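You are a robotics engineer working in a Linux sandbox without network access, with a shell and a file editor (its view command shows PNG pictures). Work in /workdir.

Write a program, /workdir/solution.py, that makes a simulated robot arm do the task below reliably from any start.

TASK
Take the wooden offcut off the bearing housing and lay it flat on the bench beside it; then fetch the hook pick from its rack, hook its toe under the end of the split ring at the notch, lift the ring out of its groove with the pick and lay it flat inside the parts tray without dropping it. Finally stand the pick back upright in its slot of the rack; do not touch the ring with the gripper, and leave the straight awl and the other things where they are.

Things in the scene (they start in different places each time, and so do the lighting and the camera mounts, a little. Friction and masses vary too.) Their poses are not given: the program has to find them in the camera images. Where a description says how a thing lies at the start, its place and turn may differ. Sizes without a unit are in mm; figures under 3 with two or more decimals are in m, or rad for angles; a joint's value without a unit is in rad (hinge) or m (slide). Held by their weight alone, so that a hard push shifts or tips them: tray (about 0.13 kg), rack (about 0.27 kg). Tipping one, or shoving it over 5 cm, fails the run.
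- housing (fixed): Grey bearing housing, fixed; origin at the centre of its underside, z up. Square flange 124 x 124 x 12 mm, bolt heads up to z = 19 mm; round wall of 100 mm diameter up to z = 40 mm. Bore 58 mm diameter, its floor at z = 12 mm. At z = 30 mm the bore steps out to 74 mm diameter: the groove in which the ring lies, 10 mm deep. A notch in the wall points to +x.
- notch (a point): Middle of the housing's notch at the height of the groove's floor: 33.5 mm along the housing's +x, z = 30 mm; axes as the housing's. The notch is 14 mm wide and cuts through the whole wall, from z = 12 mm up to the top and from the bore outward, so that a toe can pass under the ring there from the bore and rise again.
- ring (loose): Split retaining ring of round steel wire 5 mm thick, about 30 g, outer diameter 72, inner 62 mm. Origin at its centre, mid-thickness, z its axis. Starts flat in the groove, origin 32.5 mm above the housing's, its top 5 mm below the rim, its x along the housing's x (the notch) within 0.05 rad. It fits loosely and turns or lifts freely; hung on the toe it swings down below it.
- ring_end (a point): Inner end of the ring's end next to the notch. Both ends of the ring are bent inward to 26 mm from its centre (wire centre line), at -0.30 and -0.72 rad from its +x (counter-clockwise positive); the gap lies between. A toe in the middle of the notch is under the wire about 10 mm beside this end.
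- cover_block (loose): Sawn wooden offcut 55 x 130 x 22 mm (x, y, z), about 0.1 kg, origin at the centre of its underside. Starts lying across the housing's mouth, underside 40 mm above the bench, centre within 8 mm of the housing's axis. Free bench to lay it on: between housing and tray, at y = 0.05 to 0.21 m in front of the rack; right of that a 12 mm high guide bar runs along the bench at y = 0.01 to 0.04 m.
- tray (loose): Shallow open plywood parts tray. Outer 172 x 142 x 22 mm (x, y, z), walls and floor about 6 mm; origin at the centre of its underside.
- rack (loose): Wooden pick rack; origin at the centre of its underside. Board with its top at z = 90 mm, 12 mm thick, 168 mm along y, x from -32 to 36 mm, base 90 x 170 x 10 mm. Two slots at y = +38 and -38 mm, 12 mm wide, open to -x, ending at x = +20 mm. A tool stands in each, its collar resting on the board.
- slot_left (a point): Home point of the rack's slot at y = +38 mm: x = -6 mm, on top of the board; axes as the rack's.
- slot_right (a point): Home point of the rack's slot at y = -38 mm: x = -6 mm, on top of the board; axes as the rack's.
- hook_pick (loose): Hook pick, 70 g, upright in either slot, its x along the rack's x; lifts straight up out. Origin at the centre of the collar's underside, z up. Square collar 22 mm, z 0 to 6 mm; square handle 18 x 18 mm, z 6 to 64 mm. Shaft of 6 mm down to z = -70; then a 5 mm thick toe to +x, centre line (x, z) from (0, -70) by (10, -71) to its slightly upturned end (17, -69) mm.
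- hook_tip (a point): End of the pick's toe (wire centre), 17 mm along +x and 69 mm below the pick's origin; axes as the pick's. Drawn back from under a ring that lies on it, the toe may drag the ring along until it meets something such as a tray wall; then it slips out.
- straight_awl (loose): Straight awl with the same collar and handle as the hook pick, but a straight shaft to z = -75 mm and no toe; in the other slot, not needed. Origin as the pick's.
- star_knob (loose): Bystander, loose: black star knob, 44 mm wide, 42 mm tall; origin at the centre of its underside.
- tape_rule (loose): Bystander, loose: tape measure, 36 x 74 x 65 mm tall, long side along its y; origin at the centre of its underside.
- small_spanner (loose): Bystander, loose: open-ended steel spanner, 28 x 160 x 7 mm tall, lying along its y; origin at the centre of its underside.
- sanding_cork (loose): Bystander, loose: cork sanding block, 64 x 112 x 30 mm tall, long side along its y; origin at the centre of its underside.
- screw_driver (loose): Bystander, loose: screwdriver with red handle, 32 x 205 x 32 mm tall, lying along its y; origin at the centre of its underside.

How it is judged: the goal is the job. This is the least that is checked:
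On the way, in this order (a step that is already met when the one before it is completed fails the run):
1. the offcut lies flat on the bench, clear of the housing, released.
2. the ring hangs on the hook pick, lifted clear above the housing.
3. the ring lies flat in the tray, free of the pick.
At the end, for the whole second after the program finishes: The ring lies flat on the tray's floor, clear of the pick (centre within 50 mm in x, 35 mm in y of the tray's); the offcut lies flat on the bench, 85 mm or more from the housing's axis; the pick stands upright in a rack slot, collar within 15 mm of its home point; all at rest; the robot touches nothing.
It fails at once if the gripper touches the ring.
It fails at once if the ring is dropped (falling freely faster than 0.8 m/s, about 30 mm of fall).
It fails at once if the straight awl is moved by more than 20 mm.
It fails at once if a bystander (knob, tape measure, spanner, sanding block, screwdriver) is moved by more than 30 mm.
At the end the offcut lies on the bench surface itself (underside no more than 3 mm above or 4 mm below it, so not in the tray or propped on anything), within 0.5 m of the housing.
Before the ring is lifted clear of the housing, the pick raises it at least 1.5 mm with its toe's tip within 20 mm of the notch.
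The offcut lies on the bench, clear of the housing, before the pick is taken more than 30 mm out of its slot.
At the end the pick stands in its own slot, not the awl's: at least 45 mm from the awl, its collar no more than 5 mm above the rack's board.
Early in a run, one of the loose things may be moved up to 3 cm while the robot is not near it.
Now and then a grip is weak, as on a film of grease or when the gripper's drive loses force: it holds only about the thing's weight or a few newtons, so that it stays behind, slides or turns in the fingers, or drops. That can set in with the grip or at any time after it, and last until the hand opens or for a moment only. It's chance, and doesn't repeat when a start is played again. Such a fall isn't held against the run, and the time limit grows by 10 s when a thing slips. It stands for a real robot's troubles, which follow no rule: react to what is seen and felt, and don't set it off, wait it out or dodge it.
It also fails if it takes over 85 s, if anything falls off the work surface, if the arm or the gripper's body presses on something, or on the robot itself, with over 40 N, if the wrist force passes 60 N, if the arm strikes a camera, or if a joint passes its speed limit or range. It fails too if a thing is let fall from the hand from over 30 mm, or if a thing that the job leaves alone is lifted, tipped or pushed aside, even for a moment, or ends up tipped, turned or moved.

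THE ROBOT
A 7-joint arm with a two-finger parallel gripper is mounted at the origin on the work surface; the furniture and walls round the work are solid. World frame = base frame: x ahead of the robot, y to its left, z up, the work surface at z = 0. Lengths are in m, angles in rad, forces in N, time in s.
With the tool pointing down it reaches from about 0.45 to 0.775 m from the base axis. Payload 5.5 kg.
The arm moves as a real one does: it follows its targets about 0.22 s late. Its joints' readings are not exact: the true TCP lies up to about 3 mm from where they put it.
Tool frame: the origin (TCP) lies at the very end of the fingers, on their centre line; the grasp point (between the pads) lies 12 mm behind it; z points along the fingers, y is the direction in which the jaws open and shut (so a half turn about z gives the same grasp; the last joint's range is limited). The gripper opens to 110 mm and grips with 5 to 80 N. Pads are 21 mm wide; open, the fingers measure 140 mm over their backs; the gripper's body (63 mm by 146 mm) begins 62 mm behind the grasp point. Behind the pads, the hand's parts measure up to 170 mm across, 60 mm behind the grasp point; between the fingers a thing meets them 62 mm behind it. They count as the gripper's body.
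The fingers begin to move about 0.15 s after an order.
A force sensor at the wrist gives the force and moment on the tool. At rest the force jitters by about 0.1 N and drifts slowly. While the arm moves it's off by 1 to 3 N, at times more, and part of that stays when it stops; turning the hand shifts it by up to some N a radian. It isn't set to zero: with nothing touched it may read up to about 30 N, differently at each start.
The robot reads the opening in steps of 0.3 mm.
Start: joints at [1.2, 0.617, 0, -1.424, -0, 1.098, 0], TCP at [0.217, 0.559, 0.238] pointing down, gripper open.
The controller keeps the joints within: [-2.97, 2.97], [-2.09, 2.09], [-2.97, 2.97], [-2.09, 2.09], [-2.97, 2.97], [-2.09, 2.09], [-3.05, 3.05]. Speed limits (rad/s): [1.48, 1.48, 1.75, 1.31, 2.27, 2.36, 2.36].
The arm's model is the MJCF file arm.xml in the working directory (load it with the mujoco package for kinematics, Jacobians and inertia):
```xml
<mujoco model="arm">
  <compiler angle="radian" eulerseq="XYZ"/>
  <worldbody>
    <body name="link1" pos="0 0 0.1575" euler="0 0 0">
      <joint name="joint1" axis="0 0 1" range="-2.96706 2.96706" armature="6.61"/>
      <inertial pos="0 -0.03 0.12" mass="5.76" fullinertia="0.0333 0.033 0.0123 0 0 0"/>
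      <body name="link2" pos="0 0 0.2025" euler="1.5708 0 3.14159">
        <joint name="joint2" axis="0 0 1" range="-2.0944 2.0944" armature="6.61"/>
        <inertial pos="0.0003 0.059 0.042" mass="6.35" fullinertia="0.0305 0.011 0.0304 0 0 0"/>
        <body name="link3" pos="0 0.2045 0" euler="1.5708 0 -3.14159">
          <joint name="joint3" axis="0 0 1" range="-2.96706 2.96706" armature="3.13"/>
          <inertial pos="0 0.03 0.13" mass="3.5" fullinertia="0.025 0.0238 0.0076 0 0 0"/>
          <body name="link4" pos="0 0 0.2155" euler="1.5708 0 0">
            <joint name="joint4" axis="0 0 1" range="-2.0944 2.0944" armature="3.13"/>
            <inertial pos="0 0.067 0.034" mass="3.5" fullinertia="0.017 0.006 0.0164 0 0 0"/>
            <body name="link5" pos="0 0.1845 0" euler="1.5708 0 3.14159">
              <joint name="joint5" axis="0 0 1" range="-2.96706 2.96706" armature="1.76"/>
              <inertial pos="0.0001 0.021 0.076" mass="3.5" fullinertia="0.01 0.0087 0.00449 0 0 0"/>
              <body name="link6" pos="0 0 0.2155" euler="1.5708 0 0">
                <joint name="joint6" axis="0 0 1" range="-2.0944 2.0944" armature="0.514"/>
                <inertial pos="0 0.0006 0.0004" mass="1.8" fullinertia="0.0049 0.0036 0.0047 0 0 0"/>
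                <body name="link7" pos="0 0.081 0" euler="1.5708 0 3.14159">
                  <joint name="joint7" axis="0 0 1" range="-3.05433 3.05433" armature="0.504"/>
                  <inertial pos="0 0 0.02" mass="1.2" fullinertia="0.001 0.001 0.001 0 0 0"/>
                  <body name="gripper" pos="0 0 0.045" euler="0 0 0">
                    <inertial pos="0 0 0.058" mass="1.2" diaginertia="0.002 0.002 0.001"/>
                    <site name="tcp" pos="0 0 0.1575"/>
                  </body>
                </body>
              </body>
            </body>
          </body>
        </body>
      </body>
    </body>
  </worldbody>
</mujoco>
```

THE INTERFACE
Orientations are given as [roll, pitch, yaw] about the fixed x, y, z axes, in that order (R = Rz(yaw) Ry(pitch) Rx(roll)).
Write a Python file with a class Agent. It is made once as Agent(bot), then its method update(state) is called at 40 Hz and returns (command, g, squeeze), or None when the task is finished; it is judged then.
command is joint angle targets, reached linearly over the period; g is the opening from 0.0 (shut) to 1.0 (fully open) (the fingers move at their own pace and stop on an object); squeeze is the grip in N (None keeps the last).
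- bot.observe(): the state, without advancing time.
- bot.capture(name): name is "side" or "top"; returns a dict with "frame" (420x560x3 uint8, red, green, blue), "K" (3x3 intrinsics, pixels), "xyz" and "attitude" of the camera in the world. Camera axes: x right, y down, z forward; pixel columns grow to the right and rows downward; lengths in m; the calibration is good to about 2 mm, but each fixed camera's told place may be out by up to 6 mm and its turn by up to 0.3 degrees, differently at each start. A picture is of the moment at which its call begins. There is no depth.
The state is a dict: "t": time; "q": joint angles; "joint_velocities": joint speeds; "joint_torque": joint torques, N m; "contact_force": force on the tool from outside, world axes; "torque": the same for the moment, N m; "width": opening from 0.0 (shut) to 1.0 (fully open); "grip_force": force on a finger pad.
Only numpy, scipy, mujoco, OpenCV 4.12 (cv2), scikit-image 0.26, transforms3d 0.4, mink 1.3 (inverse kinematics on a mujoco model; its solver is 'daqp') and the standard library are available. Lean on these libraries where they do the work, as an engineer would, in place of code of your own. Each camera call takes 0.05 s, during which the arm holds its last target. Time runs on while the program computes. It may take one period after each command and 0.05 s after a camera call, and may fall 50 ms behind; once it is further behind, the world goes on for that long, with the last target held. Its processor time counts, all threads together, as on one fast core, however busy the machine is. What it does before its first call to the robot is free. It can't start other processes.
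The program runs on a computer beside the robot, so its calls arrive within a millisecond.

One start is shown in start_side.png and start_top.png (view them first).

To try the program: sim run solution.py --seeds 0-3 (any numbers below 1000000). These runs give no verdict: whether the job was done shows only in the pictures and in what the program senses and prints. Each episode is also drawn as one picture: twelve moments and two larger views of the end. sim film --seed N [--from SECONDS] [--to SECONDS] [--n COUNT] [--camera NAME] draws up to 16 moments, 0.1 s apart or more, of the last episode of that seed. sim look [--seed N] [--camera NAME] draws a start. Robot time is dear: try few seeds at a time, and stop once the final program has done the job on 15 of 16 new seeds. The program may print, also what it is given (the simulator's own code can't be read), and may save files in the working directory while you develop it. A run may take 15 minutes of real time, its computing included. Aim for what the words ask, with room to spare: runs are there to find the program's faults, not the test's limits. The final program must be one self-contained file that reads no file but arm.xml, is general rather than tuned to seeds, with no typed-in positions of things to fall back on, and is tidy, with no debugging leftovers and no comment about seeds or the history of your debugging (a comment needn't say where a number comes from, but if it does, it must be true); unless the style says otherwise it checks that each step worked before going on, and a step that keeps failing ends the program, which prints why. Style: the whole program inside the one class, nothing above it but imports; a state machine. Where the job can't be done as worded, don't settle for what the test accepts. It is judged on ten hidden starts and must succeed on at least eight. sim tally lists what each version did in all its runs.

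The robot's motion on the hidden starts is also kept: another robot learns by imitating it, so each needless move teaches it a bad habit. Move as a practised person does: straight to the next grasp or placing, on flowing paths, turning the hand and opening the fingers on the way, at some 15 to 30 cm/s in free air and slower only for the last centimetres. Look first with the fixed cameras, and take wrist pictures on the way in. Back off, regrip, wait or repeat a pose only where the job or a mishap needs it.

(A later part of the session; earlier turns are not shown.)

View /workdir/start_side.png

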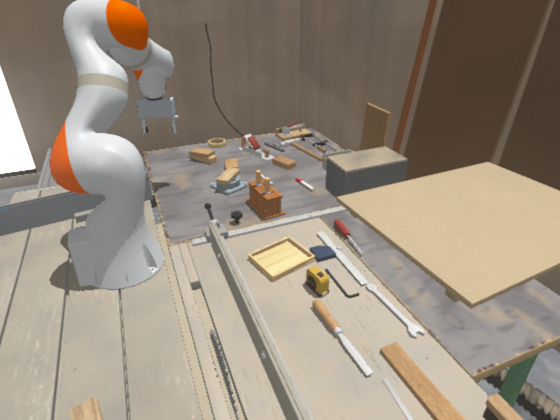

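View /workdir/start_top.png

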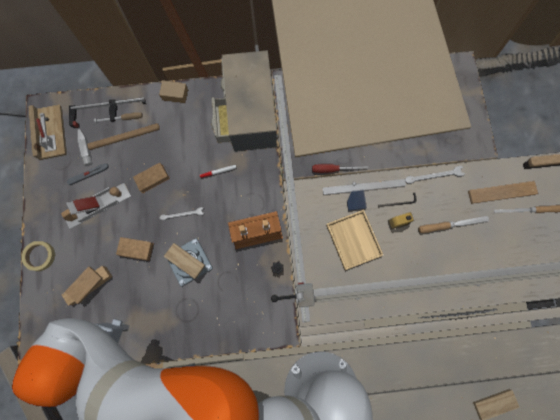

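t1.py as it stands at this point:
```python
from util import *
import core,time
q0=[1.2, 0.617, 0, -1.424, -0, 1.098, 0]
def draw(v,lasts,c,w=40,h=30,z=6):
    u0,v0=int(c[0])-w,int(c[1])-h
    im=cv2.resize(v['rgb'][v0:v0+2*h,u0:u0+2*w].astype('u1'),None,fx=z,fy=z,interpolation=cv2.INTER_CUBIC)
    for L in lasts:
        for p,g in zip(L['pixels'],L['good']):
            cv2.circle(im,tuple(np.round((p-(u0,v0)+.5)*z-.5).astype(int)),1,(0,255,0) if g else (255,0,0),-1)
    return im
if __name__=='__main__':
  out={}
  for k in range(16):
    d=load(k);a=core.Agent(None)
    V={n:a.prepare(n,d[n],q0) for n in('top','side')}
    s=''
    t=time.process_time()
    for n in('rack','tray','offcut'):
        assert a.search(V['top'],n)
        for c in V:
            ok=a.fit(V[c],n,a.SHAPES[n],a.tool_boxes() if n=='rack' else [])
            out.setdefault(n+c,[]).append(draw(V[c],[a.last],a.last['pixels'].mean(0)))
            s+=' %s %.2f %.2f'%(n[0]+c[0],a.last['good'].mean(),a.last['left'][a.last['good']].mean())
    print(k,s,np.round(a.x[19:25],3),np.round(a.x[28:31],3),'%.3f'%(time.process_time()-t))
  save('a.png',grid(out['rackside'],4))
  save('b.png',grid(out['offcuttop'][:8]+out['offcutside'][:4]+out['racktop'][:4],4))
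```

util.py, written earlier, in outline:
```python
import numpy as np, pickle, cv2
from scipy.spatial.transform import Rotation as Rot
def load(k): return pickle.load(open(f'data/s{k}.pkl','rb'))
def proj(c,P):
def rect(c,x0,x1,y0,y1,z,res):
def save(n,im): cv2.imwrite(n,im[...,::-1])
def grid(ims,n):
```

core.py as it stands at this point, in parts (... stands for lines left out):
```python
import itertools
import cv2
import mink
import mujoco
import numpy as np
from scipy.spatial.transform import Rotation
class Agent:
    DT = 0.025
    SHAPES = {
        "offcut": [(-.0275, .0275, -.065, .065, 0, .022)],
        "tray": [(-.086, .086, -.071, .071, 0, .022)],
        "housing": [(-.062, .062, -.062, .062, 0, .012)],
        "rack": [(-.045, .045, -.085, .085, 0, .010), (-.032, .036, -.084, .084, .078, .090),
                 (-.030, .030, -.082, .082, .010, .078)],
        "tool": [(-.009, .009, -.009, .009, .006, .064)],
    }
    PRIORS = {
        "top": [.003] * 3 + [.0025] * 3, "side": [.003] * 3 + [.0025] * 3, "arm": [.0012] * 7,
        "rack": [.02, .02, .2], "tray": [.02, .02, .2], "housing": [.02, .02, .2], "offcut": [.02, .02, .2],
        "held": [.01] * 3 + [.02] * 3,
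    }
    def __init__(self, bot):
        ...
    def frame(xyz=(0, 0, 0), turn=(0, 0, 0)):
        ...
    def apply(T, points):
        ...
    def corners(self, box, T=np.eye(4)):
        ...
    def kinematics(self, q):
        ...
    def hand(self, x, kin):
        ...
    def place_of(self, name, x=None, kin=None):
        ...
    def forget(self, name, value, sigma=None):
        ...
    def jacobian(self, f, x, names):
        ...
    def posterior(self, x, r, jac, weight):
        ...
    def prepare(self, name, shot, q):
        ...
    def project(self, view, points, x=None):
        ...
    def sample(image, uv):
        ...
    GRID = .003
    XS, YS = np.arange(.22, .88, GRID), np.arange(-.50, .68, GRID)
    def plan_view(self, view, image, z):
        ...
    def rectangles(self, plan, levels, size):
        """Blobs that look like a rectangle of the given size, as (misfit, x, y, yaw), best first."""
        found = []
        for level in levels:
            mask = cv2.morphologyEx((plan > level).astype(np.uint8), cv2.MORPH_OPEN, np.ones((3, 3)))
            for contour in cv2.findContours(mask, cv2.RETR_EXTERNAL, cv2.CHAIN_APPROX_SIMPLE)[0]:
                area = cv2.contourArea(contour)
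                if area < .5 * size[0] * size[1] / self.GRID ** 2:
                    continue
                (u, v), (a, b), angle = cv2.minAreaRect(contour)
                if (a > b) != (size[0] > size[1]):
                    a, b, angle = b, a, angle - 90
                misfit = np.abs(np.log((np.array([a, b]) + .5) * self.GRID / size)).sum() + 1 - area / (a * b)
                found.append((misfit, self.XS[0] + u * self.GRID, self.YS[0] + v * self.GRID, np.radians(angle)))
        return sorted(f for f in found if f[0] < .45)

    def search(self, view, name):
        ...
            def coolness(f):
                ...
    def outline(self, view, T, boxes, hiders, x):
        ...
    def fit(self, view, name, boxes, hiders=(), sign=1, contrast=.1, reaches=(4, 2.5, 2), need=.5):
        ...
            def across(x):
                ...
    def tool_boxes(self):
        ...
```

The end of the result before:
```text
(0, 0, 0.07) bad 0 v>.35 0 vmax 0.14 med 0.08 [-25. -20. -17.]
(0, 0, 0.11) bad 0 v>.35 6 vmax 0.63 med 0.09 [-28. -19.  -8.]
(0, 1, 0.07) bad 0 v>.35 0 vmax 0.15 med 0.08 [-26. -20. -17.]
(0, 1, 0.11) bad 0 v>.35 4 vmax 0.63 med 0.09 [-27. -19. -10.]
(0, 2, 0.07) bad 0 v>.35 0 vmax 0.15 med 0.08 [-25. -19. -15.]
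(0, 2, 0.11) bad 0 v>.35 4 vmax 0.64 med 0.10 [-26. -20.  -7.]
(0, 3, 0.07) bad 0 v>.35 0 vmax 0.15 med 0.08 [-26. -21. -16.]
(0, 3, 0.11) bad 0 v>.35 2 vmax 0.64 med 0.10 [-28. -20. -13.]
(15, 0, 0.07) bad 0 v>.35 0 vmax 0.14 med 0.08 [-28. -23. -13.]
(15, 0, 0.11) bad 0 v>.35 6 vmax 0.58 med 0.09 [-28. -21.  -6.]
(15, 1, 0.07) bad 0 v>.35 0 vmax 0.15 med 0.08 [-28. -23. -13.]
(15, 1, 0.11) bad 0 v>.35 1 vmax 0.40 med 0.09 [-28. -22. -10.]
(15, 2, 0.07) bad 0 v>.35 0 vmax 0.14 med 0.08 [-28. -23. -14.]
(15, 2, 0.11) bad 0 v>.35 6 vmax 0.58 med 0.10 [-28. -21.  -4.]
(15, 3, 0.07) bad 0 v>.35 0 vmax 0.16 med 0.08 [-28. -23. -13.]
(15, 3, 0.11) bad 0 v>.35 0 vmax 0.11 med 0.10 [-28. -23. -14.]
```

```bash
cd /workdir; cat > t6.py <<'E'
from t1 import *
class B(core.Agent):
    PRIORS=dict(core.Agent.PRIORS,tool=[.004,.002,.03])
    def place_of(s,name,x=None,kin=None):
        x=s.x if x is None else x
        if name=='tool':
            v=x[s.at[name]];return s.place_of('rack',x)@s.frame((v[0]-.006,s.slot+v[1],.09),(0,0,v[2]))
        return super().place_of(name,x,kin)
for k in range(16):
    d=load(k);a=B(None)
    V={n:a.prepare(n,d[n],q0) for n in('top','side')}
    for n in('rack','tray','offcut'):
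        a.search(V['top'],n)
        for c in V: a.fit(V[c],n,a.SHAPES[n],a.tool_boxes() if n=='rack' else [])
    s=''
    for i,a.slot in enumerate((-.038,.038)):
      for c,sg in(('top',-1),('side',-1),('side',1)):
        a.forget('tool',0);x,cv=a.x.copy(),a.cov.copy()
        H=[a.tool_boxes()[1-i]]+([a.corners(b,a.place_of('rack')) for b in a.SHAPES['rack']] if sg>0 else [])
        ok=a.fit(V[c],'tool',a.SHAPES['tool']+[(-.011,.011,-.011,.011,0,.006)],H,sign=sg,contrast=.3,reaches=(2,1.5),need=.25)
        s+='  %5.1f %5.1f'%tuple(a.x[a.at['tool']][:2]*1e3) if ok else '      -     -'
        a.x,a.cov=x,cv
      s+=' |'
    print(k,s)
E
python t6.py
```

```text
0    -0.1  -0.3    0.2  -0.4      -     - |   -0.6  -0.3      -     -    1.3  -0.1 |
1     0.2  -0.4    0.0  -0.5      -     - |   -0.3  -0.1   -1.6  -0.2    0.2  -0.3 |
2    -0.4   0.2    0.8  -0.6      -     - |   -0.3  -0.1   -1.6  -0.3    1.4  -0.2 |
3    -0.7  -0.2   -1.8  -0.3      -     - |   -1.0  -0.2      -     -    0.4  -0.0 |
4     0.0   0.2   -0.1  -0.3      -     - |   -0.3  -0.2   -0.6  -0.2    0.3  -0.5 |
5    -0.8  -0.4   -1.0  -0.2   -2.2   0.3 |   -1.0  -0.1   -0.8   0.0   -0.8  -0.2 |
6    -0.8  -0.5   -0.3  -0.2      -     - |   -0.7  -0.3      -     -    0.1  -0.0 |
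7    -0.6  -0.3    0.1  -0.2      -     - |   -0.7  -0.2      -     -    0.3   0.1 |
8    -0.4  -0.2   -0.5  -0.2      -     - |   -0.9  -0.2      -     -    1.0  -0.3 |
9    -0.4  -0.2   -1.4  -0.0      -     - |   -1.1  -0.3      -     -    1.7  -0.1 |
10    -1.2  -0.6   -0.9  -0.1      -     - |   -1.4  -0.7      -     -      -     - |
11    -0.1  -0.3    0.5  -0.6      -     - |   -0.7  -0.1   -1.3  -0.2    0.0  -0.0 |
12    -0.9  -0.6   -1.0   0.0      -     - |   -0.9  -0.7      -     -    1.5  -0.0 |
13    -1.7  -0.4      -     -      -     - |   -0.7  -0.3      -     -      -     - |
14    -0.7  -0.2   -0.6  -0.4   -1.7   0.0 |   -0.8  -0.3   -1.1  -0.2   -1.0  -0.1 |
15    -0.7  -0.1   -0.5  -0.5   -1.9   0.2 |   -0.6  -0.6   -0.9  -0.4   -0.6  -0.2 |
```

```bash
cd /workdir; cat > solution.py <<'E'
import itertools
from collections import Counter, deque

import cv2
import mink
import mujoco
import numpy as np
from scipy.spatial.transform import Rotation


class Agent:
    """Takes the offcut off the housing, hooks the split ring out with the pick and lays it in the tray."""

    DT = .025
    LAG = .45
    SPEED_LIMITS = np.array([1.48, 1.48, 1.75, 1.31, 2.27, 2.36, 2.36])
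    STROKE = .110
    DOWN = np.diag([1., -1, -1, 1])

    # Boxes are (x0, x1, y0, y1, z0, z1) in the thing's own frame.
    SHAPES = {
        "offcut": [(-.0275, .0275, -.065, .065, 0, .022)],
        "tray": [(-.086, .086, -.071, .071, 0, .022)],
        "housing": [(-.062, .062, -.062, .062, 0, .012)],
        "rack": [(-.045, .045, -.085, .085, 0, .010), (-.032, .036, -.084, .084, .078, .090),
                 (-.030, .030, -.082, .082, .010, .078)],
    }
    HANDLE = (-.009, .009, -.009, .009, .006, .064)
    HEEL = np.array([0, 0, -.070])
    LEFT, RIGHT = .038, -.038
    RING_RADIUS = .0335

    # What the estimator keeps, with prior standard deviations.
    PRIORS = {
        "top": [.003] * 3 + [.0025] * 3, "side": [.003] * 3 + [.0025] * 3, "arm": [.0012] * 7,
        "rack": [.02, .02, .2], "tray": [.02, .02, .2], "housing": [.02, .02, .2], "offcut": [.02, .02, .2],
        "held": [.0003, .02, .02, .003, .003, .003],
    }
    GRID = .003
    XS, YS = np.arange(.22, .88, GRID), np.arange(-.50, .68, GRID)

    def __init__(self, bot):
        cv2.setNumThreads(1)
        self.bot = bot
        self.model = mujoco.MjModel.from_xml_path("arm.xml")
        self.data = mujoco.MjData(self.model)
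        self.ik = mink.Configuration(self.model)
        self.reach_task = mink.FrameTask("tcp", "site", 1., .3)
        self.posture_task = mink.PostureTask(self.model, [0, 0, .002, 0, .002, 0, 0])
        self.posture_task.set_target(np.zeros(7))
        self.limits = [mink.ConfigurationLimit(self.model, min_distance_from_limits=.02)]
        ball = np.array([p for p in itertools.product((-1., 0., 1.), repeat=3) if any(p)])
        self.ball = ball / np.linalg.norm(ball, axis=1)[:, None]

        ends = np.cumsum([len(p) for p in self.PRIORS.values()])
        self.at = {n: np.arange(e - len(p), e) for (n, p), e in zip(self.PRIORS.items(), ends)}
        self.x = np.zeros(ends[-1])
        self.cov = np.diag(np.concatenate(list(self.PRIORS.values())) ** 2)
        self.offcut_z = .040
        self.notch_votes = []
        self.slot = None
        self.held = None
        self.failures = Counter()

        self.state = bot.observe()
        self.q = np.array(self.state["q"])
        self.aim = self.encode(self.kinematics(self.q)[0])
        self.trail = deque([self.q] * 12, 12)
        self.forces = deque(maxlen=24)
        self.opening, self.squeeze = self.STROKE, 30
        self.step = self.survey()

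    def update(self, state):
        self.state = state
        self.forces.append(np.array(state["contact_force"]))
        while True:
            try:
                next(self.step)
                break
            except StopIteration as done:
                if done.value is None:
                    return None
                self.step = done.value()
        self.trail.append(self.q)
        command = np.average(self.trail, 0, np.hanning(len(self.trail) + 2)[1:-1])
        return command, self.opening / self.STROKE, self.squeeze

    def retry(self, why, state, limit=3):
        self.failures[why] += 1
        if self.failures[why] >= limit:
            print("Giving up:", why)
            return None
        print("Trying again:", why)
        return state

    # ------------------------------------------------------------------ states

    def survey(self):
        top, side = self.look("top"), self.look("side")
        for name in ("rack", "tray", "offcut"):
            if not (self.search(top, name) and self.fit(top, name)):
                yield from self.wait(.2)
                return self.retry(f"the {name} is not to be seen", self.survey)
            self.fit(side, name)
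        if not self.find_housing(top):
            yield from self.wait(.2)
            return self.retry("the housing is not to be seen", self.survey)
        self.fit(side, "housing", self.solids("offcut"))
        self.vote_for_notch(top, self.solids("offcut"))
        self.clutter = self.clutter_map(top)
        return self.grasp_offcut

    def grasp_offcut(self):
        grasp = self.frame((0, .008, .0055), (0, 0, -np.pi / 2)) @ self.DOWN
        if abs(self.twist(self.place_of("offcut") @ grasp)) > np.pi / 2:
            self.x[self.at["offcut"][2]] += np.pi

        def above(height):
            return self.frame((0, 0, height)) @ self.place_of("offcut") @ grasp

        self.opening = .088
        yield from self.travel(above(.07))
        if self.follow(self.look("side"), "offcut"):
            yield from self.go(above(.05), .15)
        yield from self.go(above(.02), .15)
        yield from self.go(above(0), .08)
        yield from self.wait(.25)
        yield from self.close_on(.055, 30)
        self.take(grasp, lambda x: self.place_of("offcut", x), free=[1, 2])
        self.held = "offcut"
        top = self.look("top")
        self.follow(top, "rack")
        self.follow(top, "tray")
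        self.clutter = self.clutter_map(top, self.clutter)
        yield from self.go(above(.06), .15)
        self.sight_offcut("side")
        return self.nudge_toe

    def nudge_toe(self):
        def nose(x, z, pitch):
            local = self.frame((x, self.RIGHT, z), (0, -pitch, 0)) @ self.frame(turn=(0, 0, -np.pi / 2))
            return lambda: self.hand_for(self.place_of("rack") @ local @ self.frame((0, .065, 0)))

        swoop = [nose(.058, .058, .7), nose(.039, .036, .52), nose(.028, .021, .3), nose(.022, .016, .1)]
        yield from self.travel(nose(.060, .125, .7)())
        side = self.look("side")
        if self.follow(side, "rack"):
            yield from self.go(nose(.060, .125, .7), .15)
            yield from self.wait(self.LAG)
        yield from self.go(nose(.059, .090, .7), .09)
        self.sight_offcut("side")
        self.sight_offcut("top")
        yield from self.go(swoop[0], .08)
        self.sight_offcut("top")
        for pose in swoop[1:]:
            yield from self.go(pose, .08)
        before = self.look("side")
        yield from self.go(nose(.004, .016, .1), .05)
        yield from self.wait(self.LAG)
        after = self.look("side")
        tilt, shove = self.handle_tilt(before, after), self.rack_shift(before, after)
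        print("tilt", tilt, "shove", shove)
        self.slot = self.RIGHT if tilt > .04 else self.LEFT
        yield from self.go(swoop[-1], .08)
        for pose in swoop[-2::-1]:
            yield from self.go(pose, .12)
        yield from self.go(nose(.059, .125, .7), .15)
        self.sight_offcut("top")
        return self.lay_offcut

    def lay_offcut(self):
        spot = self.free_spot()

        def above(height):
            return self.hand_for(self.frame((0, 0, height)) @ spot)

        yield from self.travel(above(.06))
        self.watch_housing()
        yield from self.go(above(.02), .15)
        self.squeeze = 10
        yield from self.go(above(.0008), .06, guard=8)
        yield from self.wait(self.LAG - .15)
        self.held = None
        self.opening = .068
        yield from self.wait(.3)
        self.offcut_z = 0.
        self.forget("offcut", (spot[0, 3], spot[1, 3], self.heading(spot)))
        yield from self.go(self.frame((0, 0, .05)) @ self.decode(self.aim), .2)
        return self.grasp_pick

    def grasp_pick(self):
        grasp = self.frame((0, 0, .016), (0, 0, np.pi)) @ self.DOWN

        def above(height):
            return self.frame((0, 0, height)) @ self.home(self.slot) @ grasp

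        self.opening = .046
        yield from self.travel(above(.075))
        self.watch_housing()
        yield from self.go(above(.015), .13)
        yield from self.go(above(0), .07)
        yield from self.wait(.2)
        yield from self.close_on(.018, 20)
        self.take(grasp, lambda x: self.home(self.slot, x), free=[0, 2])
        self.held = "pick"
        self.rest = self.decode(self.aim)
        self.watch_housing()
        self.x[self.at["housing"][2]] += np.pi / 2 * np.argmax(np.sum(self.notch_votes, 0))
        print("votes", np.round(self.notch_votes, 2).tolist(), "housing", self.x[self.at["housing"]])
        yield from self.go(above(.095), .15)
        return self.hook_ring

    def hook_ring(self):
        def heel(x, z):
            return self.hand_for(self.place_of("housing") @ self.frame((x, .001, z) - self.HEEL))

        yield from self.travel(heel(-.003, .075))
        self.look("side")
        yield from self.go(heel(-.003, .04), .1)
        ok = (yield from self.go(heel(-.003, .021), .06, guard=7)) and (yield from self.go(heel(.025, .021), .05, guard=6))
        print("hook", ok)
        yield from self.wait(.15)
        self.look("side")
        yield from self.go(heel(.025, .045), .05)
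        self.look("side")
        yield from self.go(heel(.025, .135), .1)
        self.look("side")
        return self.lay_ring

    def lay_ring(self):
        lanes = [self.place_of("tray") @ self.frame(turn=(0, 0, k * np.pi / 2)) @ self.frame((-half, 0, 0))
                 for k, half in enumerate((.080, .065, .080, .065))]

        def heel(x, z, lane):
            return self.hand_for(lane @ self.frame((x, 0, z) - self.HEEL))

        def effort(lane):
            ends = [heel(x, .07, lane) for x in (0, .1)]
            cramped = max(0, .43 - min(np.hypot(*T[:2, 3]) for T in ends))
            return abs(self.twist(ends[0]) - self.twist(self.decode(self.aim))) + 100 * cramped + 10 * (abs(self.twist(ends[0])) > 2.6)

        lane = min(lanes, key=effort)
        yield from self.travel(heel(.004, .115, lane), .18)
        self.look("top")
        self.look("side")
        yield from self.go(heel(.008, .073, lane), .08)
        for x, z in ((.030, .069), (.052, .0645), (.072, .056), (.088, .042), (.097, .027), (.099, .0135)):
            yield from self.go(heel(x, z, lane), .065, guard=7)
        yield from self.wait(.1)
        self.look("side")
        yield from self.go(heel(.065, .0135, lane), .06)
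        yield from self.wait(.3)
        self.look("side")
        yield from self.go(heel(.05, .05, lane), .06)
        return self.return_pick

    def return_pick(self):
        def above(height):
            return self.hand_for(self.frame((0, 0, height)) @ self.home(self.slot))

        yield from self.travel(above(.105))
        self.look("side")
        self.look("top")
        yield from self.go(above(.06), .07, guard=6)
        yield from self.go(above(.015), .12, guard=6)
        yield from self.go(above(.001), .05, guard=6)
        yield from self.wait(self.LAG - .15)
        self.held = None
        self.opening = .046
        yield from self.wait(.3)
        yield from self.go(self.frame((0, 0, .085)) @ self.decode(self.aim), .2)
        yield from self.wait(self.LAG)
        self.look("side")
        self.look("top")

    # ------------------------------------------------------------------ geometry

    @staticmethod
    def frame(xyz=(0, 0, 0), turn=(0, 0, 0)):
        T = np.eye(4)
        T[:3, :3] = cv2.Rodrigues(np.array(turn, float))[0]
        T[:3, 3] = xyz
        return T

    @staticmethod
    def apply(T, points):
        return np.asarray(points) @ T[:3, :3].T + T[:3, 3]

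    @staticmethod
    def heading(T):
        return np.arctan2(T[1, 0], T[0, 0])

    @staticmethod
    def circle(radius, z, angles):
        return np.stack(np.broadcast_arrays(radius * np.cos(angles), radius * np.sin(angles), z), -1)

    def corners(self, box, T):
        return self.apply(T, list(itertools.product(box[0:2], box[2:4], box[4:6])))

    def home(self, slot, x=None):
        return self.place_of("rack", x) @ self.frame((-.006, slot, .090))

    def solids(self, name):
        solids = [self.corners(box, self.place_of(name)) for box in self.SHAPES[name]]
        return solids + self.handles() if name == "rack" else solids

    def handles(self):
        return [self.corners(self.HANDLE, self.home(slot)) for slot in (self.RIGHT, self.LEFT)]

    def hand_boxes(self, opening):
        half = opening / 2
        return [(-.032, .032, -.085, .085, -.16, -.070), (-.011, .011, half, half + .016, -.075, 0),
                (-.011, .011, -half - .016, -half, -.075, 0)]

    # ------------------------------------------------------------------ motion

    def kinematics(self, q):
        self.data.qpos[:] = q
        mujoco.mj_kinematics(self.model, self.data)
        mujoco.mj_comPos(self.model, self.data)
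        T, jac = np.eye(4), np.zeros((6, 7))
        T[:3, :3], T[:3, 3] = self.data.site_xmat[0].reshape(3, 3), self.data.site_xpos[0]
        mujoco.mj_jacSite(self.model, self.data, jac[:3], jac[3:], 0)
        return T, jac

    def encode(self, T):
        """A hand pose as (bearing, radius, height, tilt about x, tilt about y, twist): legs are straight in these."""
        axis = np.cross((0, 0, -1), T[:3, 2])
        tilt = axis / np.sinc(np.arcsin(min(1, np.linalg.norm(axis))) / np.pi)
        bearing = np.arctan2(T[1, 3], T[0, 3])
        twist = (bearing - self.heading(self.frame(turn=-tilt) @ T)) % (2 * np.pi) - np.pi
        return np.array([bearing, np.hypot(T[0, 3], T[1, 3]), T[2, 3], tilt[0], tilt[1], twist])

    def decode(self, p):
        tilted = self.frame(self.circle(p[1], p[2], p[0]), (p[3], p[4], 0))
        return tilted @ self.frame(turn=(0, 0, p[0] + np.pi - p[5])) @ self.DOWN

    def twist(self, T):
        return self.encode(T)[5]

    def solve(self, aim):
        """Joint readings that put the true hand at the aim."""
        offsets = self.x[self.at["arm"]]
        self.ik.update(self.q + offsets)
        self.reach_task.set_target(mink.SE3.from_matrix(self.decode(aim)))
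        for _ in range(2):
            velocity = mink.solve_ik(self.ik, [self.reach_task, self.posture_task], 1., "daqp", 1e-6, limits=self.limits)
            self.ik.integrate_inplace(velocity, 1.)
        return self.ik.q - offsets

    def go(self, goal, speed, guard=None):
        baseline = np.median(self.forces, 0)
        while True:
            step = self.encode(goal() if callable(goal) else goal) - self.aim
            ticks = max(np.linalg.norm(step[:3] * (self.aim[1], 1, 1)) / speed, np.linalg.norm(step[3:5]) / .8,
                        abs(step[5]) / 1.5) / self.DT
            ticks = max(1, np.ceil(ticks - 1e-6))
            q = self.solve(self.aim + step / ticks)
            haste = np.max(np.abs(q - self.q) / self.SPEED_LIMITS) / (.75 * self.DT)
            if haste > 1:
                ticks, q = ticks * haste, self.q + (q - self.q) / haste
            self.aim, self.q = self.aim + step / ticks, q
            yield
            if guard and np.linalg.norm(self.forces[-1] - baseline) > guard:
                self.halt()
                return False
            if ticks == 1:
                return True

    def halt(self):
        self.q = np.array(self.state["q"])
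        self.trail.extend([self.q] * len(self.trail))
        self.aim = self.encode(self.hand(self.x, self.kinematics(self.q)))

    def wait(self, seconds):
        for _ in range(round(seconds / self.DT)):
            yield

    def travel(self, goal, speed=.26):
        """Go to the goal on the lowest arch that takes the hand and its load over everything on the way."""
        boxes = self.hand_boxes(self.opening)
        points = [self.corners(box, np.eye(4)) for box in boxes]
        if self.held:
            load = {"offcut": [(-.0275, .0275, -.065, 0, 0, .022), (-.0275, .0275, 0, .065, 0, .022)],
                    "pick": [(-.003, .02, -.003, .003, -.074, 0)]}[self.held]
            points += [self.corners(box, self.in_hand()) for box in load]
        points = np.vstack(points)
        share = np.linspace(0, 1, 25)
        path = self.aim + share[:, None] * (self.encode(goal) - self.aim)
        to_rack = np.linalg.inv(self.place_of("rack"))
        for pose in path[1:-1]:
            x, y, z = self.apply(to_rack @ self.decode(pose), points).T
            below = np.where((np.abs(x) < .06) & (np.abs(y) < .11), .11, .05)
            below[(np.abs(x + .006) < .04) & (np.abs(y) < .08)] = .175
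            pose[2] += max(0, np.max(below - z))
        i = 0
        while i < len(share) - 1:
            slopes = (path[i + 1:, 2] - path[i, 2]) / (share[i + 1:] - share[i])
            i += 1 + np.flatnonzero(slopes > slopes.max() - 1e-6)[-1]
            yield from self.go(self.decode(path[i]), speed)

    def close_on(self, width, squeeze):
        self.squeeze = squeeze
        while self.opening > width - .012:
            self.opening -= .15 * self.DT
            yield
        yield from self.wait(.2)

    # ------------------------------------------------------------------ estimator

    def hand(self, x, kin):
        T, jac = kin
        error = jac @ x[self.at["arm"]]
        true = self.frame(turn=error[3:]) @ T
        true[:3, 3] = T[:3, 3] + error[:3]
        return true

    def in_hand(self, x=None):
        v = (self.x if x is None else x)[self.at["held"]]
        return self.nominal_hold @ self.frame(v[:3], v[3:])

    def hand_for(self, T):
        return T @ np.linalg.inv(self.in_hand())

    def place_of(self, name, x=None, kin=None):
        x = self.x if x is None else x
        if name == "held":
            return self.hand(x, kin) @ self.in_hand(x)
        v = x[self.at[name]]
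        return self.frame((v[0], v[1], self.offcut_z if name == "offcut" else 0), (0, 0, v[2]))

    def forget(self, name, value, sigma=None):
        i = self.at[name]
        self.x[i] = value
        self.cov[i, :] = self.cov[:, i] = 0
        self.cov[i, i] = np.square(self.PRIORS[name] if sigma is None else sigma)

    def jacobian(self, f, x, names):
        value = f(x)
        jac = np.zeros((len(value), len(x)))
        for i in np.concatenate([self.at[n] for n in names]):
            nudged = x.copy()
            nudged[i] += 1e-6
            jac[:, i] = (f(nudged) - value) * 1e6
        return value, jac

    def posterior(self, x, residual, jac, weight):
        gain = jac.T * weight
        cov = np.linalg.inv(np.linalg.inv(self.cov) + gain @ jac)
        return self.x - cov @ gain @ (residual + jac @ (self.x - x)), cov

    def take(self, grasp, place, free):
        """The jaws centre and square a thing; along the two free axes it stays where it stood."""
        self.nominal_hold = np.linalg.inv(grasp)
        self.forget("held", 0, [.02 if i in free else .0003 for i in range(3)] + [.003] * 3)
        kin = self.kinematics(self.state["q"])
        residual, jac = self.jacobian(lambda x: (np.linalg.inv(place(x)) @ self.place_of("held", x, kin))[free, 3],
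                                      self.x, ["offcut", "rack", "held", "arm"])
        self.x, self.cov = self.posterior(self.x, residual, jac, np.full(2, .0005 ** -2))

    # ------------------------------------------------------------------ vision

    def look(self, camera):
        state = self.bot.observe()
        return self.make_view(camera, self.bot.capture(camera), state)

    def make_view(self, camera, shot, state):
        rgb = shot["frame"].astype(np.float32) + 4
        kin = self.kinematics(state["q"])
        shoulder, elbow, wrist, flange = (self.data.body(body).xpos + radius * self.ball for body, radius in
                                          (("link2", .10), ("link4", .10), ("link6", .09), ("gripper", .055)))
        robot = [np.vstack(pair) for pair in ((shoulder, elbow), (elbow, wrist), (wrist, flange))]
        robot += [self.corners(box, kin[0]) for box in self.hand_boxes(state["width"] * self.STROKE)]
        return dict(camera=camera, K=np.array(shot["K"]), xyz=np.array(shot["xyz"]), kin=kin, robot=robot,
                    R=Rotation.from_euler("xyz", shot["attitude"]).as_matrix(),
                    warmth=np.log(rgb[..., 0] / rgb[..., 2]), light=np.log(rgb[..., 1]))

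    def project(self, view, points, x=None):
        error = (self.x if x is None else x)[self.at[view["camera"]]]
        p = (points - view["xyz"] - error[:3]) @ (cv2.Rodrigues(error[3:])[0] @ view["R"])
        return p[..., :2] / p[..., 2:] * np.diag(view["K"])[:2] + view["K"][:2, 2]

    @staticmethod
    def sample(image, pixels):
        grid = pixels.reshape(len(pixels), -1, 2).astype(np.float32)
        return cv2.remap(image, grid, None, cv2.INTER_LINEAR, borderMode=cv2.BORDER_REPLICATE).reshape(pixels.shape[:-1])

    def cover(self, view, solids, x=None):
        """Image that is 1 where the robot or one of the convex solids shows, and just beside them."""
        mask = np.zeros(view["warmth"].shape, np.uint8)
        for solid in view["robot"] + list(solids):
            hull = cv2.convexHull(np.round(16 * self.project(view, solid, x)).astype(np.int32))
            cv2.fillConvexPoly(mask, hull, 1, shift=4)
        return cv2.dilate(mask, np.ones((2, 2)) if False else cv2.getStructuringElement(cv2.MORPH_CROSS, (3, 3)))

    def plan_pixels(self, view, z):
        X, Y = np.meshgrid(self.XS, self.YS)
        return self.project(view, np.dstack([X, Y, np.full_like(X, z)]))

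    def plan_cells(self, points):
        return (points[..., :2] - (self.XS[0], self.YS[0])) / self.GRID

    def rectangles(self, plan, levels, size):
        """Blobs that look like a rectangle of the given size, as (misfit, x, y, yaw), best first."""
        found = []
        for level in levels:
            mask = cv2.morphologyEx((plan > level).astype(np.uint8), cv2.MORPH_OPEN, np.ones((3, 3)))
            for contour in cv2.findContours(mask, cv2.RETR_EXTERNAL, cv2.CHAIN_APPROX_SIMPLE)[0]:
                area = cv2.contourArea(contour)
                if area < .5 * size[0] * size[1] / self.GRID ** 2:
                    continue
                (u, v), (a, b), angle = cv2.minAreaRect(contour)
                if (a > b) != (size[0] > size[1]):
                    a, b, angle = b, a, angle - 90
                misfit = np.abs(np.log((np.array([a, b]) + .5) * self.GRID / size)).sum() + 1 - area / (a * b)
                found.append((misfit, self.XS[0] + u * self.GRID, self.YS[0] + v * self.GRID, np.radians(angle)))
        return sorted(f for f in found if f[0] < .45)

    def search(self, view, name):
        z, size, levels = {"rack": (.05, (.098, .172), np.arange(.5, .9, .08)),
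                           "tray": (.012, (.176, .146), np.arange(.16, .5, .04)),
                           "offcut": (self.offcut_z + .012, (.057, .132), np.arange(.12, .46, .03))}[name]
        plan = self.sample(view["warmth"], self.plan_pixels(view, z))
        plan -= np.percentile(plan[::4, ::4], 30)
        found = self.rectangles(plan, levels, size)
        if name == "offcut":
            flanks = list(itertools.product((-.045, .045), (-.02, 0, .02), [0]))
            found.sort(key=lambda f: f[0] + 3 * self.sample(
                plan, self.plan_cells(self.apply(self.frame((f[1], f[2], 0), (0, 0, f[3])), flanks))).mean())
        if found:
            _, x, y, yaw = found[0]
            self.forget(name, (x, y, (yaw + np.pi / 2) % np.pi - np.pi / 2))
        return bool(found)

    def outline(self, view, T, boxes, mask=None, x=None):
        """Points of the silhouette of the boxes placed at T, in their own frame, with outward image normals."""
        hulls, points, normals, owner = [], [], [], []
        for k, box in enumerate(boxes):
            solid = self.corners(box, T)
            pixels = self.project(view, solid, x)
            order = cv2.convexHull(pixels.astype(np.float32), returnPoints=False)[:, 0]
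            pixels, solid = pixels[order], solid[order]
            edges = np.roll(pixels, -1, 0) - pixels
            spans = np.linalg.norm(edges, axis=1)
            outward = edges[:, ::-1] * (1, -1) / spans[:, None]
            hulls.append((outward, (pixels * outward).sum(1)))
            for a, b, normal, span in zip(solid, np.roll(solid, -1, 0), outward, spans):
                along = np.arange(1, span - .9)[:, None] / span
                points.append(a + along * (b - a))
                normals.append(np.tile(normal, (len(along), 1)))
                owner += [k] * len(along)
        points, normals, owner = np.vstack(points), np.vstack(normals), np.array(owner)
        pixels = self.project(view, points, x)
        free = np.ones(len(points), bool) if mask is None else self.sample(mask, pixels) == 0
        for k, (outward, offset) in enumerate(hulls):
            free &= (owner == k) | ((pixels @ outward.T - offset).max(1) > .5)
        return self.apply(np.linalg.inv(T), points[free]), normals[free]

    def hiders(self, view, name):
        if name == "rack":
            return self.handles()
        rack = self.solids("rack")
        return rack if view["camera"] == "side" else []

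    def fit(self, view, name, hiders=(), reaches=(4, 2.5, 2)):
        """Refine the estimate from a thing's silhouette; return the share of it that matches, 0 if too little does."""
        names = [view["camera"], name] + (["arm"] if name == "held" else [])
        boxes = self.SHAPES[self.held if name == "held" else name]
        sign = -1 if name == "housing" else 1
        mask = self.cover(view, self.hiders(view, name) + list(hiders))
        x = self.x
        for reach in reaches:
            T = self.place_of(name, x, view["kin"])
            points, normals = self.outline(view, T, boxes, mask, x)
            if len(points) < 15:
                return 0
            pixels = self.project(view, self.apply(T, points), x)
            steps = np.arange(-reach - 1.5, reach + 1.51, .25)
            profile = sign * self.sample(view["warmth"], pixels[:, None] + steps[:, None] * normals[:, None])
            drop, steps = profile[:, :-6] - profile[:, 6:], steps[3:-3]
            peak = 3 + np.argmax((drop * np.exp(-.5 * (steps / reach) ** 2))[:, 3:-3], 1)
            height = drop[np.arange(len(peak)), peak]
            mass = np.clip(drop - height[:, None] / 2, 0, None) * (np.abs(steps - steps[peak, None]) < 1.6) + 1e-9
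            left = offset = (mass * steps).sum(1) / mass.sum(1)
            _, jac = self.jacobian(lambda x: (normals * self.project(
                view, self.apply(self.place_of(name, x, view["kin"]), points), x)).sum(1), x, names)
            for scale in (reach, 1, .6):
                new, cov = self.posterior(x, -offset, jac, (height > .05) / (1 + (left / scale) ** 2) ** 2)
                left = offset - jac @ (new - x)
            x = new
        share = np.mean((height > .05) & (np.abs(left) < 1))
        if share < .55:
            return 0
        self.x, self.cov = x, cov
        return share

    def edge_score(self, view, name, poses, mask):
        """How well the silhouette of a thing lies on edges of the picture, for each (x, y, yaw)."""
        points, normals = self.outline(view, self.place_of(name), self.SHAPES[name])
        points, normals = points[::2] + (0, 0, self.place_of(name)[2, 3]), normals[::2]
        x, y, yaw = poses.T[..., None]
        c, s = np.cos(yaw), np.sin(yaw)
        world = np.stack(np.broadcast_arrays(x + c * points[:, 0] - s * points[:, 1],
                                             y + s * points[:, 0] + c * points[:, 1], points[:, 2]), -1)
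        pixels = self.project(view, world)
        drop = self.sample(view["warmth"], pixels - normals) - self.sample(view["warmth"], pixels + normals)
        seen = self.sample(mask, pixels) == 0
        drop *= -1 if name == "housing" else 1
        return (np.clip(drop / (.4 if name == "rack" else .15), -.3, 1) * seen).sum(1) / (seen.sum(1) + 5)

    def find_housing(self, view):
        mask, best = self.cover(view, self.solids("offcut")), (-np.inf, None)
        shifts = np.array(list(itertools.product(np.arange(-.036, .037, .004), np.arange(-.036, .037, .004), [0])))
        for yaw in np.linspace(-np.pi / 4, np.pi / 4, 12, endpoint=False):
            self.forget("housing", (*self.x[self.at["offcut"]][:2], yaw))
            poses = self.x[self.at["housing"]] + shifts
            score = self.edge_score(view, "housing", poses, mask)
            best = max(best, (score.max(), poses[score.argmax()]), key=lambda b: b[0])
        self.forget("housing", best[1])
        return self.fit(view, "housing", self.solids("offcut"), (3, 2, 2))

    def follow(self, view, name):
        """See whether a loose thing has been moved and, if so, find it again. True if it has."""
        x, cov, old = self.x.copy(), self.cov.copy(), self.x[self.at[name]]
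        mask = self.cover(view, self.hiders(view, name))
        T = self.place_of(name)
        if len(self.outline(view, T, self.SHAPES[name], mask)[0]) < .5 * len(self.outline(view, T, self.SHAPES[name])[0]):
            return False
        span = np.arange(-.04, .041, .005)
        poses = old + np.array(list(itertools.product(span, span, (-.2, -.1, 0, .1, .2))))
        self.forget(name, poses[self.edge_score(view, name, poses, mask).argmax()])
        found = self.fit(view, name, reaches=(3, 2))
        change = self.x[self.at[name]] - old
        print("follow", view["camera"], name, found, np.round(change * 1e3, 1))
        if found and np.linalg.norm(change * (1, 1, .05)) > .0035:
            return True
        self.x, self.cov = x, cov
        return False

    def sight_offcut(self, camera):
        view = self.look(camera)
        T = self.place_of("held", kin=view["kin"])
        ok = self.fit(view, "held")
        print("sight", camera, round(self.state["t"], 2), round(ok, 2), np.round((self.place_of("held", kin=view["kin"]) - T)[:3, 3] * 1e3, 1), np.round(self.x[self.at["held"]] * 1e3, 1))
        return ok

    def best_motion(self, before, after, T, boxes, hiders, motions):
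        """Index of the motion, applied to the boxes at T, that best explains the change between two pictures."""
        mask = self.cover(dict(after, robot=[]), hiders)
        points, normals = self.outline(before, T, boxes, mask)
        across = np.array([-1., 0, 1])[:, None] * normals[:, None]
        was = self.sample(before["warmth"], self.project(before, self.apply(T, points))[:, None] + across)
        costs = [np.minimum(((self.sample(after["warmth"], self.project(after, self.apply(T @ M, points))[:, None] + across)
                              - was) ** 2).mean(1), .2 ** 2).mean() for M in motions]
        return np.argmin(costs)

    def handle_tilt(self, before, after):
        tilts = np.arange(-.06, .21, .01)
        motions = [self.frame((.011, 0, 0), (0, tilt, 0)) @ self.frame((-.011, 0, 0)) for tilt in tilts]
        return tilts[self.best_motion(before, after, self.home(self.RIGHT), [self.HANDLE], self.handles()[1:], motions)]

    def rack_shift(self, before, after):
        shifts = np.arange(-.02, .0051, .001)
        motions = [self.frame((shift, 0, 0)) for shift in shifts]
        return shifts[self.best_motion(before, after, self.place_of("rack"), self.SHAPES["rack"], self.handles(), motions)]

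    def watch_housing(self):
        for camera in ("top", "side"):
            view = self.look(camera)
            self.vote_for_notch(view, self.hiders(view, "housing"))

    def vote_for_notch(self, view, hiders):
        radii = np.array([.040, .043, .046])[:, None, None]
        angles = np.arange(4)[:, None] * np.pi / 2 + np.arange(-.016, .0161, .002) / radii
        pixels = self.project(view, self.apply(self.place_of("housing"), self.circle(radii, .040, angles)))
        light = self.sample(view["light"], pixels).mean(0)
        seen = ~self.sample(self.cover(view, hiders), pixels).any((0, 2))
        dip = np.minimum(light[:, :3].mean(1), light[:, -3:].mean(1)) - light[:, 5:12].min(1)
        self.notch_votes.append(np.where(seen, dip, 0))

    def clutter_map(self, view, earlier=None):
        """Plan of the cells that something small or warm-coloured stands on."""
        pixels = self.plan_pixels(view, .01)
        light, warmth = self.sample(view["light"], pixels), self.sample(view["warmth"], pixels)
        kernel = np.ones((21, 21))
        clutter = ((cv2.morphologyEx(light, cv2.MORPH_BLACKHAT, kernel) > .6)
                   | (cv2.morphologyEx(light, cv2.MORPH_TOPHAT, np.ones((13, 13))) > .35)
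                   | (warmth > np.percentile(warmth[::4, ::4], 30) + .4))
        clutter = cv2.morphologyEx(clutter.astype(np.uint8), cv2.MORPH_OPEN, np.ones((2, 2))) > 0
        hidden = self.sample(cv2.dilate(self.cover(view, []), np.ones((9, 9))), pixels) > 0
        return np.where(hidden, False if earlier is None else earlier, clutter)

    def free_spot(self):
        """Where to lay the offcut: the roomiest place in reach on the free strip of bench, near the housing."""
        X, Y = np.meshgrid(self.XS, self.YS)
        taken, rack = self.clutter | (np.abs(Y - .025) < .017), np.zeros(X.shape, np.uint8)
        taken = taken.astype(np.uint8)
        for name, plan in (("housing", taken), ("tray", taken), ("rack", taken), ("rack", rack)):
            cells = self.plan_cells(self.solids(name)[0])
            cv2.fillConvexPoly(plan, cv2.convexHull(np.round(cells).astype(np.int32)), 1)
        X, Y = X[::2, ::2], Y[::2, ::2]
        room, headroom = (cv2.distanceTransform(1 - plan, cv2.DIST_L2, 3)[::2, ::2].copy() * self.GRID for plan in (taken, rack))
        hx, hy, _ = self.x[self.at["housing"]]
        penalty = (.03 * np.hypot(X - hx, Y - hy) + .1 * np.maximum(np.abs(Y - .13) - .08, 0)
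                   + (np.abs(np.hypot(X, Y) - .555) > .115) + (np.hypot(X - hx, Y - hy) > .45))
        hand = [np.vstack([self.corners(box, np.linalg.inv(self.in_hand())) for box in boxes])
                for boxes in (self.hand_boxes(.068)[:1], self.hand_boxes(.068)[1:])]

        def least(field, solids, T):
            kernel = np.zeros((35, 35), np.uint8)
            for solid in solids:
                cells = np.round(self.apply(T, solid)[:, :2] / (2 * self.GRID)).astype(np.int32) + 17
                cv2.fillConvexPoly(kernel, cv2.convexHull(cells), 1)
            return cv2.erode(field, kernel)

        options = []
        for turn in np.linspace(-np.pi / 2, np.pi / 2, 12, endpoint=False):
            T = self.frame(turn=(0, 0, turn + self.heading(self.place_of("rack")) - np.pi / 2))
            gap = np.minimum(least(room, [self.corners(self.SHAPES["offcut"][0], np.eye(4)), hand[1]], T),
                             least(headroom, hand[:1], T))
            value = np.minimum(gap, .03) - penalty - .004 * abs(turn)
            best = np.unravel_index(value.argmax(), value.shape)
            options.append((value[best], gap[best], self.frame((X[best], Y[best], 0)) @ T))
        _, gap, spot = max(options, key=lambda option: option[0])
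        print("spot", np.round(spot[:2, 3], 3), round(self.heading(spot), 2), "gap", gap)
        return spot
E
cat > devtail.py <<'E'


import pickle as _pk, time as _tm
_Base = Agent
class Agent(_Base):
    def __init__(s, bot):
        s._log, s._shots, s._name = [], [], None
        super().__init__(bot)
    def make_view(s, camera, shot, state):
        if s._name is None:
            s._name = '%05d' % (abs(shot['xyz'][0] * 1e7 + shot['xyz'][1] * 1e8) % 100000); print('LOG', s._name)
        s._shots.append((camera, shot, dict(state), s.x.copy(), s.cov.copy(), s.step.__name__, getattr(s, 'nominal_hold', None), s.held, s.offcut_z))
        return super().make_view(camera, shot, state)
    def update(s, state):
        was = s.step.__name__; t0 = _tm.process_time()
        r = super().update(state)
        if was != s.step.__name__: print('%.2f ->' % state['t'], s.step.__name__)
        s._log.append((dict(state), r, s.step.__name__, _tm.process_time() - t0, s.aim.copy()))
        if r is None or state['t'] > 80 and len(s._log) % 100 == 0:
            _pk.dump((s._log, s._shots, s.x, s.slot), open('logs/%s.pkl' % s._name, 'wb'))
        return r
E
mkdir -p logs
cat > t7.py <<'E'
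from util import *
import solution,time
q0=np.array([1.2, 0.617, 0, -1.424, -0, 1.098, 0])
class Bot:
    def __init__(s,d):s.d=d;s.q=q0;s.t=0;s.w=1
    def observe(s):return dict(q=s.q,t=s.t,width=s.w,contact_force=np.zeros(3),grip_force=20,torque=np.zeros(3))
    def capture(s,n):return s.d[n]
if __name__=='__main__':
  ims=[]
  for k in range(16):
    b=Bot(load(k));a=solution.Agent(b);t=time.process_time();a.update(b.observe());t=time.process_time()-t
    a.nominal_hold=np.linalg.inv(a.frame((0, .008, .0055), (0, 0, -np.pi / 2)) @ a.DOWN)
    t1=time.process_time();T=a.free_spot();t1=time.process_time()-t1
    print(k,a.step.__name__,a.x[a.at['housing']].round(3),np.round(a.notch_votes,2),'%.3f %.3f'%(t,t1))
    v=a.look('top');im=np.dstack([a.sample(b.d['top']['frame'][...,i].copy(),a.plan_pixels(v,.01)) for i in range(3)])
    im[a.clutter,0]=255
    for S in(a.corners(a.SHAPES['offcut'][0],T),a.solids('housing')[0]):cv2.polylines(im,[cv2.convexHull(a.plan_cells(S).round().astype('i4'))],True,(0,255,0))
    ims.append(cv2.resize(im.transpose(1,0,2)[::-1,::-1],None,fx=1.25,fy=1.25))
  save('a.png',grid(ims,4))
E
python t7.py
```

View /workdir/a.png

```text
spot [0.418 0.142] -1.65 gap 0.031515002
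0 grasp_offcut [ 0.435 -0.144 -0.405] [[0.   0.57 0.   0.  ]] 0.073 0.013
spot [0.424 0.178] -1.38 gap 0.031515002
1 grasp_offcut [ 0.441 -0.138 -0.056] [[0. 0. 0. 0.]] 0.071 0.013
spot [ 0.592 -0.08 ] -1.38 gap 0.0327579
2 grasp_offcut [ 0.434 -0.136  0.213] [[0. 0. 0. 0.]] 0.076 0.013
spot [0.418 0.166] -1.62 gap 0.0307566
3 grasp_offcut [0.52  0.302 0.509] [[ 0. -0.  0.  0.]] 0.085 0.014
spot [0.424 0.136] -1.58 gap 0.02865
4 grasp_offcut [0.449 0.449 0.473] [[0. 0. 0. 0.]] 0.083 0.013
spot [0.412 0.166] -1.18 gap 0.030377401
5 grasp_offcut [ 0.439 -0.281 -0.554] [[0.   0.   0.01 0.  ]] 0.084 0.013
spot [0.484 0.142] -1.35 gap 0.031135801
6 grasp_offcut [ 0.386  0.269 -0.328] [[0.33 0.   0.   0.  ]] 0.072 0.013
spot [0.388 0.208] -1.79 gap 0.0528129
7 grasp_offcut [ 0.36   0.397 -0.816] [[0. 0. 0. 0.]] 0.081 0.014
spot [0.424 0.142] -1.34 gap 0.031515002
8 grasp_offcut [ 0.46  -0.143 -0.708] [[0.   0.   0.01 0.  ]] 0.076 0.013
spot [0.424 0.154] -1.89 gap 0.0307566
9 grasp_offcut [ 0.461 -0.214 -0.847] [[ 0.    0.    0.   -0.02]] 0.073 0.014
spot [0.478 0.208] -1.67 gap 0.0381087
10 grasp_offcut [0.478 0.378 0.665] [[0. 0. 0. 0.]] 0.076 0.013
spot [0.28  0.346] -1.33 gap 0.0316203
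11 grasp_offcut [0.399 0.237 0.347] [[0. 0. 0. 0.]] 0.082 0.013
spot [0.424 0.16 ] -1.82 gap 0.0316203
12 grasp_offcut [ 0.473 -0.173 -0.826] [[0. 0. 0. 0.]] 0.085 0.013
spot [0.436 0.148] -1.96 gap 0.0316203
13 grasp_offcut [ 0.451 -0.225 -0.615] [[0. 0. 0. 0.]] 0.081 0.013
spot [ 0.634 -0.074] -1.99 gap 0.02865
14 grasp_offcut [ 0.476 -0.123 -0.625] [[0.   0.45 0.   0.  ]] 0.079 0.013
spot [0.4   0.202] -1.11 gap 0.0316203
15 grasp_offcut [0.53  0.441 0.386] [[0.   0.   0.   0.53]] 0.081 0.013
```

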